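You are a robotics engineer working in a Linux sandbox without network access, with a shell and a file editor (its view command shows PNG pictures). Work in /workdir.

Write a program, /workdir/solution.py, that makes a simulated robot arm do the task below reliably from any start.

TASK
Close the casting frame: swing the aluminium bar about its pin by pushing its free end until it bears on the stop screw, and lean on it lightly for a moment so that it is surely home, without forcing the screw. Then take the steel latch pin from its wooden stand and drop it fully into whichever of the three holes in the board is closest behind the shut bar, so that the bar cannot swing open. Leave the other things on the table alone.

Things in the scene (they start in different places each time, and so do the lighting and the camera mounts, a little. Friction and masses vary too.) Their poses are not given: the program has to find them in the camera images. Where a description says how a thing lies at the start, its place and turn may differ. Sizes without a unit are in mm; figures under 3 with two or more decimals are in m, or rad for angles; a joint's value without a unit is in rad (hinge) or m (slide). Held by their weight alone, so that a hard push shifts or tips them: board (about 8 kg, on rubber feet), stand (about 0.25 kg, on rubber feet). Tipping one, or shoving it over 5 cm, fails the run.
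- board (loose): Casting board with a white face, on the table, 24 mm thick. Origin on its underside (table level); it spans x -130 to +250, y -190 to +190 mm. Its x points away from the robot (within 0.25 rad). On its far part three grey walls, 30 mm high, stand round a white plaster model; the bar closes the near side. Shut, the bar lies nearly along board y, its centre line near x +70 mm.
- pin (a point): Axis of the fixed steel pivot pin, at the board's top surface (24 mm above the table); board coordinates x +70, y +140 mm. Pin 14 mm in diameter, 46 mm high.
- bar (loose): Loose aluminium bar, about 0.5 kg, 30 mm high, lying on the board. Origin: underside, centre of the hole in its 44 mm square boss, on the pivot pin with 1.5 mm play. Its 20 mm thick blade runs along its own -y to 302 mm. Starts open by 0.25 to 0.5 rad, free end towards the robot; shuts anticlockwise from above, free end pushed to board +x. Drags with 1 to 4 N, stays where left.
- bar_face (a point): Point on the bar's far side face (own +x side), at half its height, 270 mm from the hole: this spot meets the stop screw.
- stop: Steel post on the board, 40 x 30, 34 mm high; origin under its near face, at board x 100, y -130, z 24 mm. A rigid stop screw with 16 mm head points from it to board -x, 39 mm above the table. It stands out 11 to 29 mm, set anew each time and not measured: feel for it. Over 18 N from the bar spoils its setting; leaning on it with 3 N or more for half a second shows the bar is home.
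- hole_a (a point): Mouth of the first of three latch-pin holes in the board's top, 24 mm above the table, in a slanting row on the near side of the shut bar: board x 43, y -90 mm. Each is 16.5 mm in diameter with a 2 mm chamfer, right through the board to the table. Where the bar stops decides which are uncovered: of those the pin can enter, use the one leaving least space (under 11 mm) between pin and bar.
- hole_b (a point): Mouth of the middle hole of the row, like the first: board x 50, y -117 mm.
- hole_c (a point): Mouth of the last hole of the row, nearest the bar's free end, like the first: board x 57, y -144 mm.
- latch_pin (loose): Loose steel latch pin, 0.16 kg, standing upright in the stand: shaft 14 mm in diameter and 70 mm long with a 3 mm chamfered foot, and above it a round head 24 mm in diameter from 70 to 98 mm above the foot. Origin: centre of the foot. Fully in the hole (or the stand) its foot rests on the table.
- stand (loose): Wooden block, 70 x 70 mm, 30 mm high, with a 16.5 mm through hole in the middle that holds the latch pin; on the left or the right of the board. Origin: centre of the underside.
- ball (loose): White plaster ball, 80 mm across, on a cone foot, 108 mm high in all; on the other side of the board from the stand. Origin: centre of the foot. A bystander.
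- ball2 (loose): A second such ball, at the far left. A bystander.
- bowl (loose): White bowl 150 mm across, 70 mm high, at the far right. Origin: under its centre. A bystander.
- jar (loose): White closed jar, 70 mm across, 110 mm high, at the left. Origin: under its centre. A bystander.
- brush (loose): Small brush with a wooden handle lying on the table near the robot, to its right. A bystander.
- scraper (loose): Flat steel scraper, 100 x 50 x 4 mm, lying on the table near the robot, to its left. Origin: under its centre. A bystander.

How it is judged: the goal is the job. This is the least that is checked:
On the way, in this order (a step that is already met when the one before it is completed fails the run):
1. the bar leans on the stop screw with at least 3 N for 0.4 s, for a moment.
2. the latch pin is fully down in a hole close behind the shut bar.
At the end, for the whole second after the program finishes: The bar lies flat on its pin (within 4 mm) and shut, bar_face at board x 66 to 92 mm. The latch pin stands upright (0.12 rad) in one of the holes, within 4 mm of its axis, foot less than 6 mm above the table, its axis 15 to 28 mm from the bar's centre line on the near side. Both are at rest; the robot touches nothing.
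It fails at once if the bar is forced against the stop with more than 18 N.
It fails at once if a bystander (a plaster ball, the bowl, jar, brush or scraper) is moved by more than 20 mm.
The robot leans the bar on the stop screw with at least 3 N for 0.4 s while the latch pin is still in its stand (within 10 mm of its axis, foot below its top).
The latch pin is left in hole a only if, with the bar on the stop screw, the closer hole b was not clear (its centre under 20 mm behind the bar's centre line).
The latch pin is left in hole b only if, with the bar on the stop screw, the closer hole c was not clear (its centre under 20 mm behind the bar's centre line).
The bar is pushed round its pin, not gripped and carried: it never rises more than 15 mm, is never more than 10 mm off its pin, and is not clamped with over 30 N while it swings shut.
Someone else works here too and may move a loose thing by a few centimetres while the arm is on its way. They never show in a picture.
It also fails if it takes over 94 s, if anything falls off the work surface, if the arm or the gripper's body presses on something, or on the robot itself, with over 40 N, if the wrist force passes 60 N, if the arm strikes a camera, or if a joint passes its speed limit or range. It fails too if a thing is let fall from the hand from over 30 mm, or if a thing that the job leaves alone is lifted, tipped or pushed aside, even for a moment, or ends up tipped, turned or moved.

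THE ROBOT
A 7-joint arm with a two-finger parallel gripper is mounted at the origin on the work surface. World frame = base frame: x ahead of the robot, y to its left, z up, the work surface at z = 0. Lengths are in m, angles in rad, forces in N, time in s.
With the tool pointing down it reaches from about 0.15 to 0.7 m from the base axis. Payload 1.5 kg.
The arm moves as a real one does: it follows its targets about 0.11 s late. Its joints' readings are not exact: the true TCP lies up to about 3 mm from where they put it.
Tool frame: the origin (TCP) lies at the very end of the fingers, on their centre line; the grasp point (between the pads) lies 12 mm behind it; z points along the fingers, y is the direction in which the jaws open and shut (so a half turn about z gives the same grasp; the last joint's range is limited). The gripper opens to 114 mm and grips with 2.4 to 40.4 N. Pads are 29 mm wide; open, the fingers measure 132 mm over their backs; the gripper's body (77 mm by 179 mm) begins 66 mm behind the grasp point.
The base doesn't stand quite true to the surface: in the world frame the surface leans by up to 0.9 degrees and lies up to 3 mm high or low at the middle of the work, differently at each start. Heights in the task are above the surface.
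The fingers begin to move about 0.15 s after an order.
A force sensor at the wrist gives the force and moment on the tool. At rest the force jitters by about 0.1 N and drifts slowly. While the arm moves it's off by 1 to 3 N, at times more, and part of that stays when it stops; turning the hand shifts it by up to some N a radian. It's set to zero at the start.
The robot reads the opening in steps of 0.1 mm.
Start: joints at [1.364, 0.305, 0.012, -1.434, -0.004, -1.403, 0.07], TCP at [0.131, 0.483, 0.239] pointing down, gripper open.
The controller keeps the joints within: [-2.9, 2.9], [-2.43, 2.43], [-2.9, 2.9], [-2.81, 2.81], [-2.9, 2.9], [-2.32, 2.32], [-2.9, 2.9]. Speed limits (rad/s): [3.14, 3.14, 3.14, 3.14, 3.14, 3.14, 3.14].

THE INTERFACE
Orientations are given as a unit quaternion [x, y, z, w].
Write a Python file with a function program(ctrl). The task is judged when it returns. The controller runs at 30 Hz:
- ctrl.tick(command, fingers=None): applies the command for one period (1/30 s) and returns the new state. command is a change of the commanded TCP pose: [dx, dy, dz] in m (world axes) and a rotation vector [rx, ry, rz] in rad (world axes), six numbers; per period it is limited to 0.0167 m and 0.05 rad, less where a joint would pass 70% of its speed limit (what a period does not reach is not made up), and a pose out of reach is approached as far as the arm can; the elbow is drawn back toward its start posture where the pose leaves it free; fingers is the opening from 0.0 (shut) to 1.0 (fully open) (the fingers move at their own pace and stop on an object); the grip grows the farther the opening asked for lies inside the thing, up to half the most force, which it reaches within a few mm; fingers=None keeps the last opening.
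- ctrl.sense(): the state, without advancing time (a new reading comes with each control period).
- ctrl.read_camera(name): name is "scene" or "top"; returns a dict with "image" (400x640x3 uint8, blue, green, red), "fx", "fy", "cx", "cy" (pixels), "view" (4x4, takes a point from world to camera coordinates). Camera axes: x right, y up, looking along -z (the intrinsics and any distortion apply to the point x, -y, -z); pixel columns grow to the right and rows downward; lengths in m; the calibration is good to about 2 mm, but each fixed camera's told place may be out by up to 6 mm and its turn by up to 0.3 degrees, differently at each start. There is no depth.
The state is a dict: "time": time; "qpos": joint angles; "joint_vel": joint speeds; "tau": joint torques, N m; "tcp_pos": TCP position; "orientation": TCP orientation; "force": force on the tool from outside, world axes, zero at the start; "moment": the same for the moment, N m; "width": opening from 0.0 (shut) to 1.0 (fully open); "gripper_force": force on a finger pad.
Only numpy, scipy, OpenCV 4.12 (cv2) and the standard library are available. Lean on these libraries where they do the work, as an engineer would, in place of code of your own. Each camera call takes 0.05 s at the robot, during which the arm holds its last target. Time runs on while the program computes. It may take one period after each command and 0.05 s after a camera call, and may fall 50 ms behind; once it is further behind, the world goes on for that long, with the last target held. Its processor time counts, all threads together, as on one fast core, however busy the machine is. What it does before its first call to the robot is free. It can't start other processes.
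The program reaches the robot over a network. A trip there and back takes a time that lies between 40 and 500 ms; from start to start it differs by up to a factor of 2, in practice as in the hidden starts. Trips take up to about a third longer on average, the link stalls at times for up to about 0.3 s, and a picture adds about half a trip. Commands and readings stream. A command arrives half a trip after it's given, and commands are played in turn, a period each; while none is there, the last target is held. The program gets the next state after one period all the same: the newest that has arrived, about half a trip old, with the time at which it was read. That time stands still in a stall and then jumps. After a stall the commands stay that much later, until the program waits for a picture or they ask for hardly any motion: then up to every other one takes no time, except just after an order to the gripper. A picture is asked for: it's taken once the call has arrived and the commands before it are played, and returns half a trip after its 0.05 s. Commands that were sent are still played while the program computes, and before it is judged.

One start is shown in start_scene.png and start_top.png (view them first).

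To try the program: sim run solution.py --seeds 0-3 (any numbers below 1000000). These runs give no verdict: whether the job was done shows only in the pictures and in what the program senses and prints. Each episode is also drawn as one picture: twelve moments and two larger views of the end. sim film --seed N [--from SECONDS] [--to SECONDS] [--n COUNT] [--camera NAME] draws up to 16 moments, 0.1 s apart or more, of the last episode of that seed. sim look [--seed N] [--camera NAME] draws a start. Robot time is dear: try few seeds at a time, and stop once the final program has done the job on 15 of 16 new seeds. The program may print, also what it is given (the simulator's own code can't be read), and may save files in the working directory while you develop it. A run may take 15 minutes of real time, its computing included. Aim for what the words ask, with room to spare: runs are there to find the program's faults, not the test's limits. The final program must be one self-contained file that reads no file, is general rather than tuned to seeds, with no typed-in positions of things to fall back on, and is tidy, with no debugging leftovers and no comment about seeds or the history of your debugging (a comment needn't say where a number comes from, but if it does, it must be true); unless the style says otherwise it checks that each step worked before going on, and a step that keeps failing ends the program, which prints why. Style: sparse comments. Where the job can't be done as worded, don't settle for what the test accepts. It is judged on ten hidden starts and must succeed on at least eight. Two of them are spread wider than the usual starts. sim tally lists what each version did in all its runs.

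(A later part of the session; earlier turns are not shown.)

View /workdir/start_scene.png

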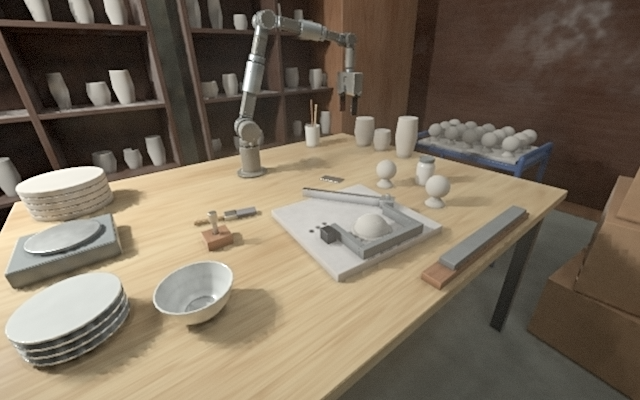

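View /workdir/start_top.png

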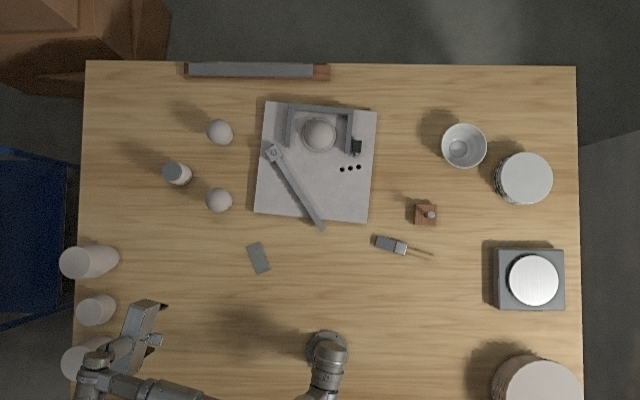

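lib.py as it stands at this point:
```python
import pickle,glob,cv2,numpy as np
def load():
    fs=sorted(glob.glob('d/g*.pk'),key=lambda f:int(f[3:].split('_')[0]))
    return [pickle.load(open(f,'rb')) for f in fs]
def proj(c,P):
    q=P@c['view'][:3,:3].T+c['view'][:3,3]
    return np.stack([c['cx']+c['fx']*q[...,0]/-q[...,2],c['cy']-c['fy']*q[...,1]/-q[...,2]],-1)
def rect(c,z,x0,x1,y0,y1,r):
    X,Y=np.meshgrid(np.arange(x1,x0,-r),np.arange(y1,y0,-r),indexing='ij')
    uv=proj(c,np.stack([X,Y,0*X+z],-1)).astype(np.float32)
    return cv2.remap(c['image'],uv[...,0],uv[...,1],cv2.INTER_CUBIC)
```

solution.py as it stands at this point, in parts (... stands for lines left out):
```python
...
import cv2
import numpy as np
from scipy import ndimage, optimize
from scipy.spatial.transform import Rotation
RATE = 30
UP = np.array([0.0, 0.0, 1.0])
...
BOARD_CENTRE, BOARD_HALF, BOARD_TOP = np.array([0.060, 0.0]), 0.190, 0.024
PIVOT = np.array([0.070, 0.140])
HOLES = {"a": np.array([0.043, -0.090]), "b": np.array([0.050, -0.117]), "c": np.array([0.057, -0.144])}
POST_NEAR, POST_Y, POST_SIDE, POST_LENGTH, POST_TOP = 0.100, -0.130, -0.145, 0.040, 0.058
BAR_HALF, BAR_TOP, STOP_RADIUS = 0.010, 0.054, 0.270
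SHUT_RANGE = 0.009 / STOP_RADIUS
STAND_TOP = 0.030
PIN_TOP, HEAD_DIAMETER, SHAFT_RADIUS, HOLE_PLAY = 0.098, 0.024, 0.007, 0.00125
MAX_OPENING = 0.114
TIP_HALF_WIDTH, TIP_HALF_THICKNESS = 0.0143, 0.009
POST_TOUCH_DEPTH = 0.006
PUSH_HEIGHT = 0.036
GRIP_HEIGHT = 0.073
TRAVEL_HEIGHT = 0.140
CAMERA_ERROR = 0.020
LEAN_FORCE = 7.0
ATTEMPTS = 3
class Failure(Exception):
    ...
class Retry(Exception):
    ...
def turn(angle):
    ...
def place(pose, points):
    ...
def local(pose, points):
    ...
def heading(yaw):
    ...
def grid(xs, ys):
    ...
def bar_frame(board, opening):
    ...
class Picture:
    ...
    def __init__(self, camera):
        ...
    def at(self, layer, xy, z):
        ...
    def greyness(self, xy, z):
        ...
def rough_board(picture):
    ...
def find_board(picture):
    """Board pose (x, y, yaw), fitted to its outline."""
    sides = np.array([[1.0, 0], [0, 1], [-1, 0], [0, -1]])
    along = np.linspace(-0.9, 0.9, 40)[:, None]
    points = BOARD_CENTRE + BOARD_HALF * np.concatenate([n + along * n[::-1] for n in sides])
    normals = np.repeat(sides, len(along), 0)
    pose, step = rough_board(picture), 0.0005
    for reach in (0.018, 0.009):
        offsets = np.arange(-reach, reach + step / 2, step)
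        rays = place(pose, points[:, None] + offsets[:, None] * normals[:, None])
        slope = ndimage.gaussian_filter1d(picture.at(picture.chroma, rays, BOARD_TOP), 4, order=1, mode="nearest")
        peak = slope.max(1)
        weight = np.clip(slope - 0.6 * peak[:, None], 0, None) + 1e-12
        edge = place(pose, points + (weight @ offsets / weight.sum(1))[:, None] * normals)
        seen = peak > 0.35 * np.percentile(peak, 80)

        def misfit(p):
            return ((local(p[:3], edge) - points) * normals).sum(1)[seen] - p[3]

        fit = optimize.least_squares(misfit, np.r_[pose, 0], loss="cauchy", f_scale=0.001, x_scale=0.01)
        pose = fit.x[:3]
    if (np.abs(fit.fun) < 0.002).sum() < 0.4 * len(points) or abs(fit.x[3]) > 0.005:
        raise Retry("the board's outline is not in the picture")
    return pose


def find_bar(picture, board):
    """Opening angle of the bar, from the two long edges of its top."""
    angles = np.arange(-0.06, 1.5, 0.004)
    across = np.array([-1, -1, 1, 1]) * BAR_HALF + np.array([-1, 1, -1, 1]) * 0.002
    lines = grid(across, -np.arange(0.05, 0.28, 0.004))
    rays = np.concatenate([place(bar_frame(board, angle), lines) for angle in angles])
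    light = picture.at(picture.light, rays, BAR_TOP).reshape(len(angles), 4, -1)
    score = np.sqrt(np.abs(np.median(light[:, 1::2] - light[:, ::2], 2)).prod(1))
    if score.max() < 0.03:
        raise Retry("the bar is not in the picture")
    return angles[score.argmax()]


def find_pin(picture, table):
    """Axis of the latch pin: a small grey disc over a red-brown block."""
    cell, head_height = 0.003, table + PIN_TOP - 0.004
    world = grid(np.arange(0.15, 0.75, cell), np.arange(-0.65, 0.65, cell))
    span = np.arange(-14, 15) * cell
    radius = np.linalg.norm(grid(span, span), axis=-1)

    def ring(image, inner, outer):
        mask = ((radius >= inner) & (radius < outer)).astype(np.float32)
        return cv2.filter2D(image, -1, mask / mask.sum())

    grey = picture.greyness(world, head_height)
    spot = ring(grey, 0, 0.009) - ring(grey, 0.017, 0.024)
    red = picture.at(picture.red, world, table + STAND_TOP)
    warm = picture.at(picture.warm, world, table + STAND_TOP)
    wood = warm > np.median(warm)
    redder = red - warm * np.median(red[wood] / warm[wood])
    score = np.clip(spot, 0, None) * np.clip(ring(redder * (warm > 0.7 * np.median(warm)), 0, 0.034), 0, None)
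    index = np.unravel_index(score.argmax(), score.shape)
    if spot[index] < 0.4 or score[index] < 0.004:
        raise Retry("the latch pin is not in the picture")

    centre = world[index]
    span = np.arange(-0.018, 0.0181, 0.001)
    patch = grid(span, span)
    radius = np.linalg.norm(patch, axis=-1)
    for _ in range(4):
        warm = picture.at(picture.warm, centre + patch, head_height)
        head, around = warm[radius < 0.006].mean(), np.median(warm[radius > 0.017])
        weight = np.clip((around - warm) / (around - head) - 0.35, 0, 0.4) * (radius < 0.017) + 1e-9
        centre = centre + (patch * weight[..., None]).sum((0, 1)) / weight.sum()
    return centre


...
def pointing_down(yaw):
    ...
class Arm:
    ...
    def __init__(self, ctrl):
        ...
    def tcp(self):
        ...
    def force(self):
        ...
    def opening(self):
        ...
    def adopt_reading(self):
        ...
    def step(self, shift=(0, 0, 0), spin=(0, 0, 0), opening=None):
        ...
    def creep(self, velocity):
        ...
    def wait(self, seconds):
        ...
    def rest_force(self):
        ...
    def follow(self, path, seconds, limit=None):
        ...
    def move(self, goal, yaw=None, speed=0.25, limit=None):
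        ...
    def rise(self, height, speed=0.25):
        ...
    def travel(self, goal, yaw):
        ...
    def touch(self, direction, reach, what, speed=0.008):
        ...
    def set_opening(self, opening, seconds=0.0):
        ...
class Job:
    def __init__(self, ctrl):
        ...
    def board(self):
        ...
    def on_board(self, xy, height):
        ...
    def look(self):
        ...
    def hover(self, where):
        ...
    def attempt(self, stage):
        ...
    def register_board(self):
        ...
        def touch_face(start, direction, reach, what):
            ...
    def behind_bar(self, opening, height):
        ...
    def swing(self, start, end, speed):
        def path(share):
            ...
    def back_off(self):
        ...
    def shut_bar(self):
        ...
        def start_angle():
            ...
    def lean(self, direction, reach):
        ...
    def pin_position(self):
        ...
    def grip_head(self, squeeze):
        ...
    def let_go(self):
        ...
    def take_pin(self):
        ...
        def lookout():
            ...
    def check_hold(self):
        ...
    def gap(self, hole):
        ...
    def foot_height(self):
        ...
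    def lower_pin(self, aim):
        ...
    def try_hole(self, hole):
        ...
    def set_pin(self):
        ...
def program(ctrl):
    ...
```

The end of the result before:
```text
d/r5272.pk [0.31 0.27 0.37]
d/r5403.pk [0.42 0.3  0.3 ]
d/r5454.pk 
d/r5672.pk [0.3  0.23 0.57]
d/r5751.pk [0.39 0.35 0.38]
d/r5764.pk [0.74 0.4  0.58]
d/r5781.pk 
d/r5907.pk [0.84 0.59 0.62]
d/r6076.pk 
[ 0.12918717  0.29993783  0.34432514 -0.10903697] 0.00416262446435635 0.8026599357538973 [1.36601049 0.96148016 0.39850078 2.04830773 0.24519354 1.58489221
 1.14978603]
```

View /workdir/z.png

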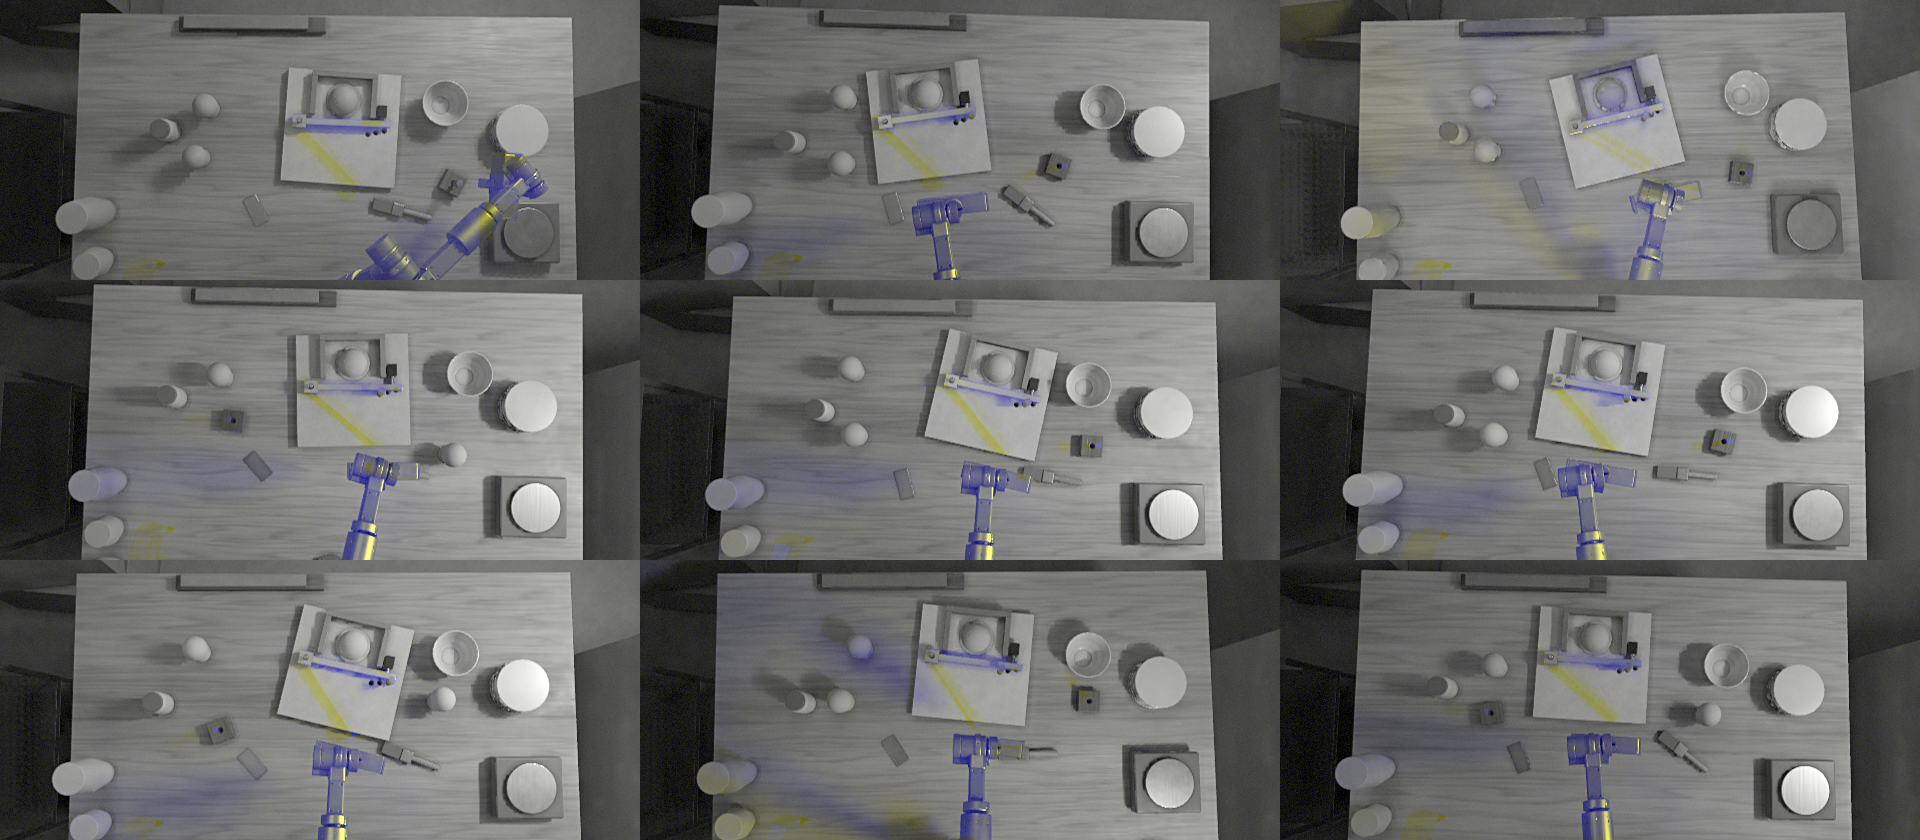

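```bash
cd /workdir; mkdir -p lk; time (for s in $(seq 100 179); do f=$(sim look --seed $s --camera top | awk '{print $2}'); mv $f lk/$s.png; done)
cat > t6.py <<'E'
from lib import *
import solution as S,pickle
np.set_printoptions(precision=0,suppress=True,linewidth=150)
D=load();sift=cv2.SIFT_create(contrastThreshold=.008)
def feat(im):
    g=cv2.createCLAHE(3,(6,4)).apply(cv2.resize(im[...,2],None,fx=2,fy=2,interpolation=2));k,d=sift.detectAndCompute(g,None);return (np.array([p.pt for p in k])+.5)/2-.5,d
refs=[]
for d in D[:6]:
    c=d['top'][0];uv,de=feat(c['image']);T=np.linalg.inv(c['view'])
    r=np.c_[(uv[:,0]-c['cx'])/c['fx'],-(uv[:,1]-c['cy'])/c['fy'],-np.ones(len(uv))]@T[:3,:3].T
    refs.append((T[:3,3]-r*(T[2,3]/r[:,2])[:,None],de))
K=np.array([[c['fx'],0,319.5],[0,c['fy'],199.5],[0,0,1]]);out={}
for s in range(100,180):
    im=cv2.imread(f'lk/{s}.png');uv,de=feat(im);X=[];U=[]
    for P,dr in refs:
        for a,b in cv2.BFMatcher().knnMatch(de,dr,2):
            if a.distance<.8*b.distance and np.linalg.norm(proj(c,P[a.trainIdx])-uv[a.queryIdx])<45:X.append(P[a.trainIdx]);U.append(uv[a.queryIdx])
    F=np.diag([1,-1,-1.]);r0=cv2.Rodrigues(F@c['view'][:3,:3])[0];t0=(F@c['view'][:3,3]).reshape(3,1)
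    from scipy.optimize import least_squares
    X=np.array(X);U=np.array(U)
    p=np.r_[r0.ravel(),t0.ravel()];p0=p.copy()
    for fs in (15,4,2): p=least_squares(lambda p:np.r_[(cv2.projectPoints(X,p[:3],p[3:],K,None)[0][:,0]-U).ravel(),(p-p0)*30],p,loss='cauchy',f_scale=fs).x
    V=np.eye(4);V[:3,:3]=F@cv2.Rodrigues(p[:3])[0];V[:3,3]=F@p[3:]
    out[s]=dict(image=im,fx=K[0,0],fy=K[0,0],cx=319.5,cy=199.5,view=V)
pickle.dump(out,open('d/looks.pk','wb'))
E
python3 t6.py; cat > t7.py <<'E'
import pickle,numpy as np,cv2
from lib import proj
np.set_printoptions(precision=3,suppress=True,linewidth=150)
src=open('solution.py').read().replace("    if spot[index] < 0.4","    Q[:2]=spot[index],score[index]*1000\n    if spot[index] < 0.4").replace("    if score.max() < 0.03","    Q[2:4]=score.max(),score[np.abs(angles-angles[score.argmax()])>.04].max()\n    if score.max() < 0.03").replace("    if (np.abs(fit.fun)","    Q[4:]=(np.abs(fit.fun) < 0.002).sum(),fit.x[3]*1000\n    if (np.abs(fit.fun)")
exec(src);Q=np.zeros(6);R=[];o=[]
for s,c in pickle.load(open('d/looks.pk','rb')).items():
    p=Picture(c);im=c['image'].copy()
    try:
        b=find_board(p);a=find_bar(p,b);n=find_pin(p,0)
        R.append(np.r_[b,a,n,np.linalg.norm(place(b,[.115,-.13])),np.linalg.norm(n),Q])
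        cv2.circle(im,proj(c,np.r_[n,.098]).round().astype(int),7,(0,255,0));cv2.circle(im,proj(c,np.r_[place(bar_frame(b,a),[0,-.29]),.054]).round().astype(int),2,(0,0,255),-1)
    except Retry as e: print(s,e,Q)
    o.append(im[70:290,150:510])
R=np.array(R);print('bx by yaw bar px py rpost rpin spot score bar bar2 n grow');print(np.percentile(R,[0,5,50,95,100],axis=0))
for k in (0,1):cv2.imwrite('mz'[k]+'.png',np.vstack([np.hstack(o[i:i+5]) for i in range(40*k,40*k+40,5)]))
E
python3 t7.py
```

View /workdir/m.png

View /workdir/z.png

```text
Still running in the background as job /tmp/bash_jobs.1000/05840290a2d9 (pid 19687).

real	4m4.349s
user	0m3.561s
sys	0m1.005s
```

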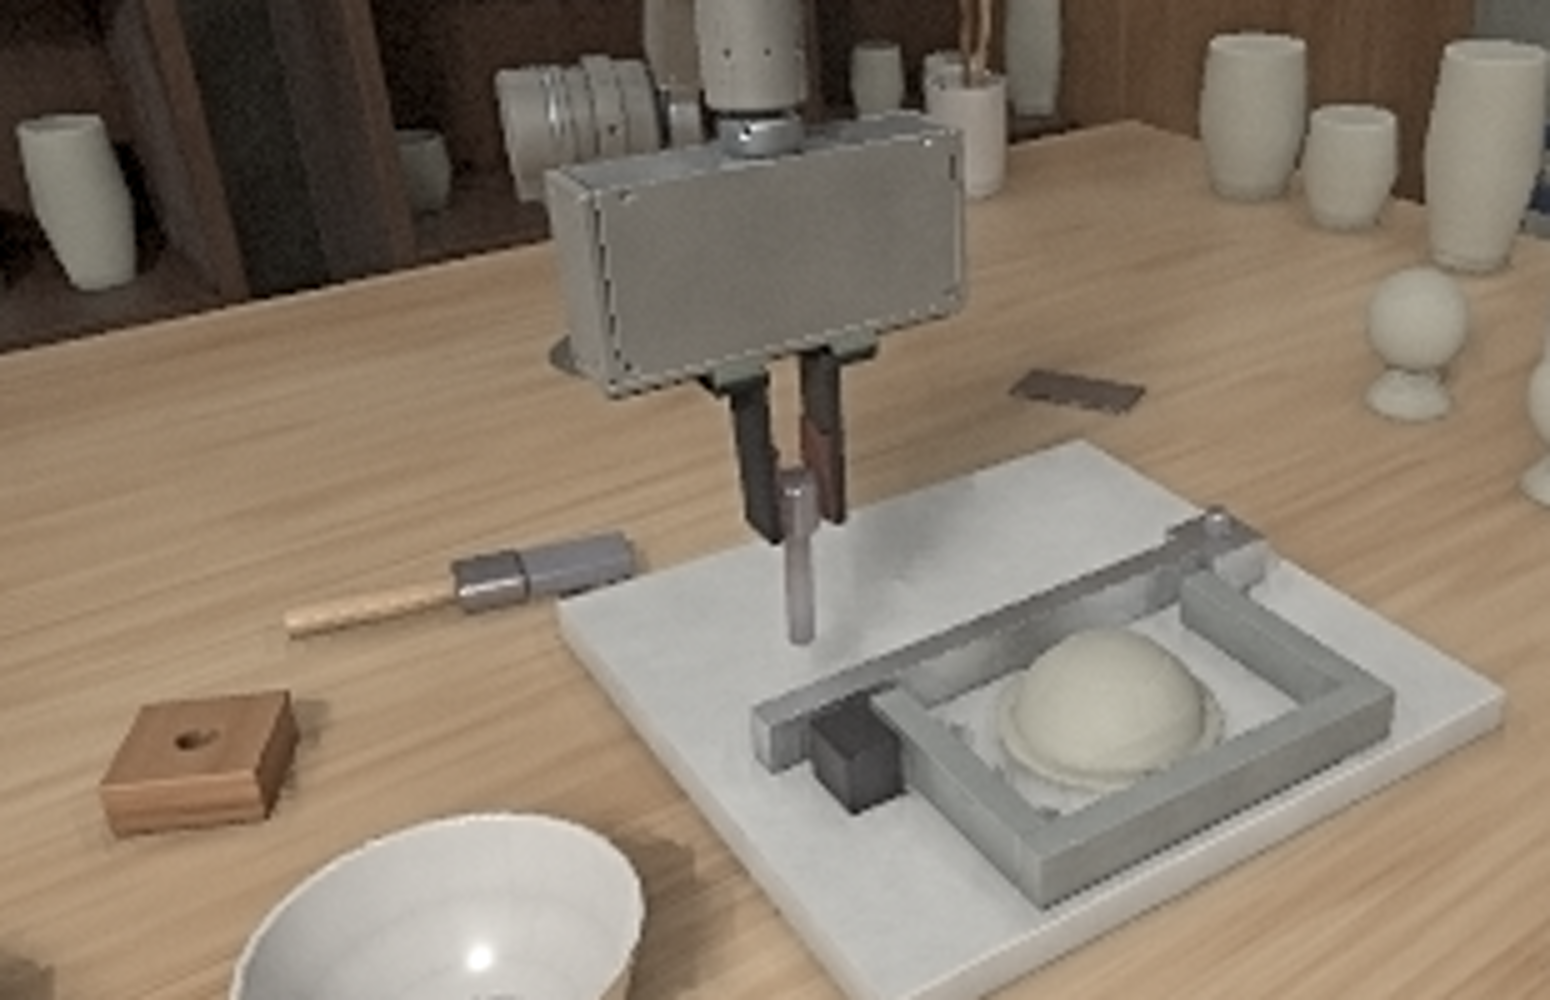

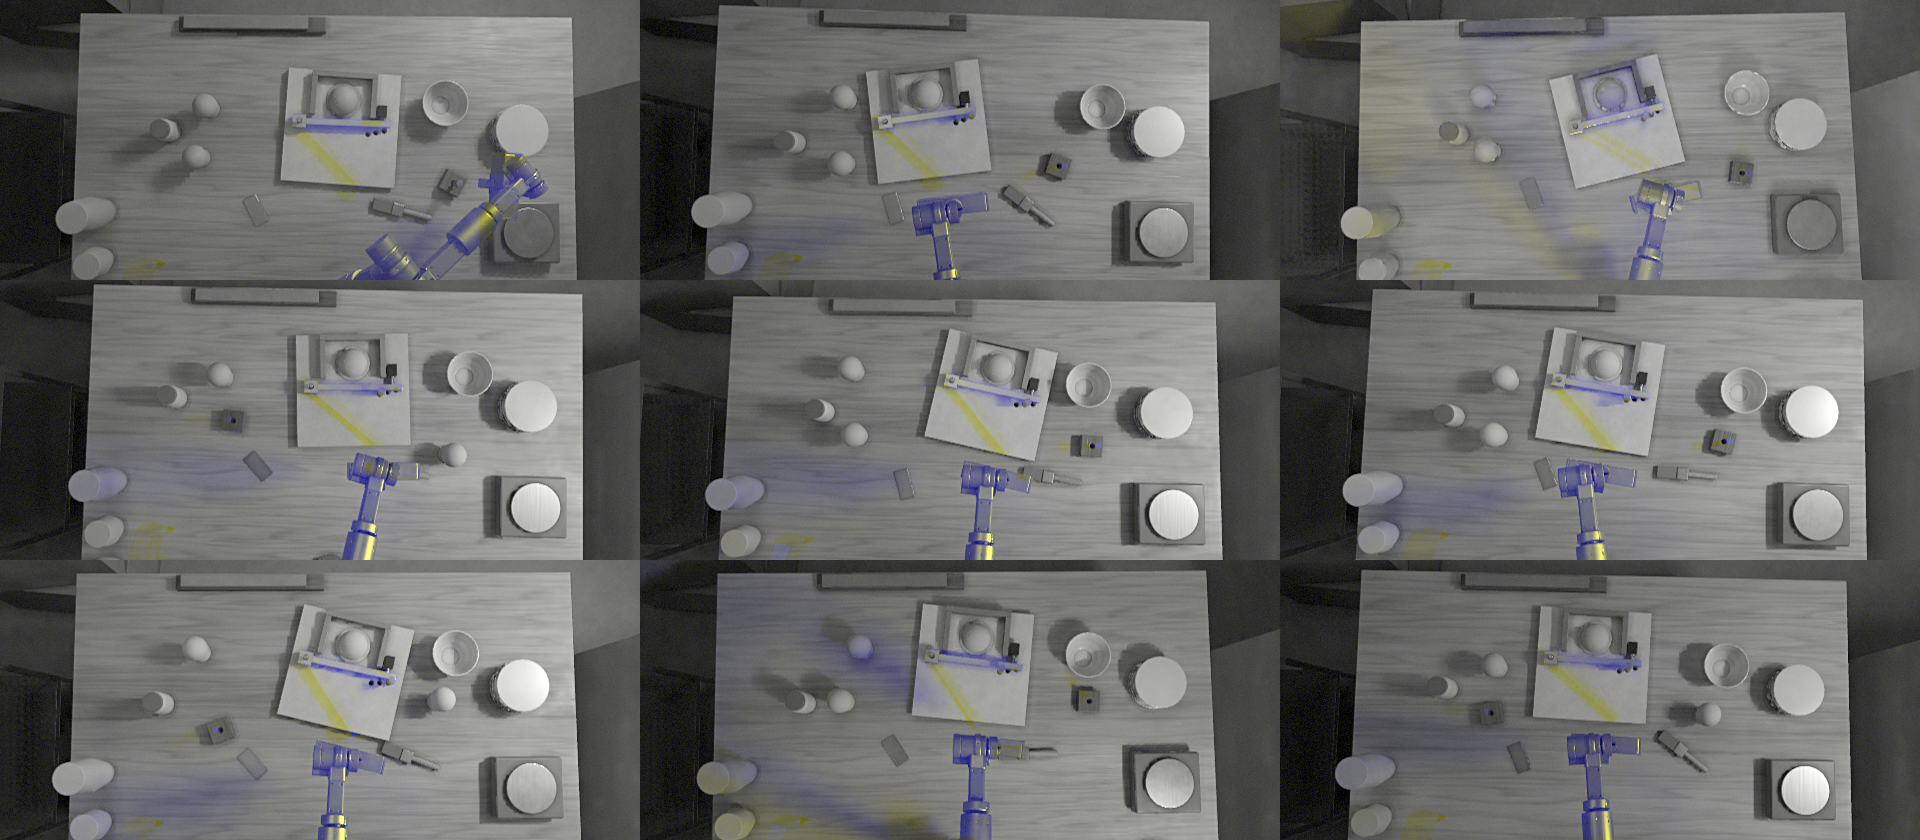

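```bash
cd /workdir; kill -- -$(cat /tmp/bash_jobs.1000/05840290a2d9/pid); sed -i 's/SIFT_create(contrastThreshold=.008)/SIFT_create(2000,contrastThreshold=.02)/; s/D\[:6\]/D[:4]/; s/f_scale=fs)/f_scale=fs,max_nfev=25)/' t6.py
export OMP_NUM_THREADS=1 OPENBLAS_NUM_THREADS=1; time timeout 600 python3 t6.py; cat > t7.py <<'E'
import pickle,numpy as np,cv2
from lib import proj
np.set_printoptions(precision=3,suppress=True,linewidth=150)
src=open('solution.py').read().replace("    if spot[index] < 0.4","    Q[:2]=spot[index],score[index]*1000\n    if spot[index] < 0.4").replace("    if score.max() < 0.03","    Q[2:4]=score.max(),score[np.abs(angles-angles[score.argmax()])>.04].max()\n    if score.max() < 0.03").replace("    if (np.abs(fit.fun)","    Q[4:]=(np.abs(fit.fun) < 0.002).sum(),fit.x[3]*1000\n    if (np.abs(fit.fun)")
exec(src);Q=np.zeros(6);R=[];o=[]
for s,c in pickle.load(open('d/looks.pk','rb')).items():
    p=Picture(c);im=c['image'].copy()
    try:
        b=find_board(p);a=find_bar(p,b);n=find_pin(p,0)
        R.append(np.r_[b,a,n,np.linalg.norm(place(b,[.115,-.13])),np.linalg.norm(n),Q,s])
        cv2.circle(im,proj(c,np.r_[n,.098]).round().astype(int),7,(0,255,0));cv2.circle(im,proj(c,np.r_[place(bar_frame(b,a),[0,-.29]),.054]).round().astype(int),2,(0,0,255),-1)
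    except Retry as e: print(s,e,Q)
    o.append(im[70:290,150:510])
R=np.array(R);print('bx by yaw bar px py rpost rpin spot score bar bar2 n grow');print(np.percentile(R,[0,5,50,95,100],axis=0))
print(R[np.argsort(-R[:,6])[:5]]);print(R[np.argsort(R[:,10]/R[:,11])[:4]])
for k in (0,1):cv2.imwrite('mz'[k]+'.png',np.vstack([np.hstack(o[i:i+5]) for i in range(40*k,40*k+40,5)]))
E
timeout 300 python3 t7.py
```

```text
bx by yaw bar px py rpost rpin spot score bar bar2 n grow
[[  0.492  -0.137  -0.239   0.652   0.374  -0.498   0.637   0.46    0.668   5.227   0.058   0.022 141.      0.718 100.   ]
 [  0.53   -0.093  -0.207   0.664   0.408  -0.451   0.657   0.527   0.717   6.983   0.074   0.028 153.      0.879 103.95 ]
 [  0.568  -0.004   0.013   0.78    0.471   0.002   0.699   0.609   0.844  14.386   0.128   0.043 156.      1.602 139.5  ]
 [  0.603   0.1     0.227   0.872   0.535   0.454   0.732   0.686   0.926  23.392   0.218   0.063 160.      2.11  175.05 ]
 [  0.616   0.138   0.235   0.892   0.558   0.487   0.737   0.706   0.953  26.297   0.287   0.07  160.      2.545 179.   ]]
[[  0.596   0.074   0.215   0.868   0.512  -0.333   0.737   0.611   0.763  15.844   0.081   0.028 156.      1.932 138.   ]
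 [  0.595   0.003   0.143   0.776   0.478   0.426   0.735   0.64    0.899  11.453   0.174   0.039 156.      1.529 163.   ]
 [  0.583  -0.063   0.13    0.86    0.455  -0.377   0.735   0.591   0.764  14.688   0.118   0.053 154.      1.355 178.   ]
 [  0.581  -0.069   0.113   0.724   0.509  -0.401   0.734   0.648   0.703  14.297   0.085   0.033 160.      2.042 149.   ]
 [  0.57   -0.079   0.197   0.668   0.471  -0.441   0.732   0.645   0.819  22.834   0.152   0.047 160.      1.474 129.   ]]
[[  0.527  -0.097   0.146   0.844   0.395   0.282   0.692   0.485   0.803  14.18    0.079   0.066 155.      1.387 134.   ]
 [  0.551  -0.019   0.235   0.748   0.497   0.294   0.704   0.577   0.772  17.825   0.085   0.07  157.      1.966 126.   ]
 [  0.579  -0.042   0.016   0.8     0.518  -0.37    0.716   0.637   0.904  21.198   0.088   0.062 155.      1.467 152.   ]
 [  0.553   0.033   0.103   0.668   0.421   0.429   0.686   0.601   0.79   16.477   0.091   0.063 160.      1.568 114.   ]]
bash: kill: (-19687) - No such process

real	0m41.466s
user	1m36.763s
sys	0m2.741s
```

View /workdir/m.png

View /workdir/z.png

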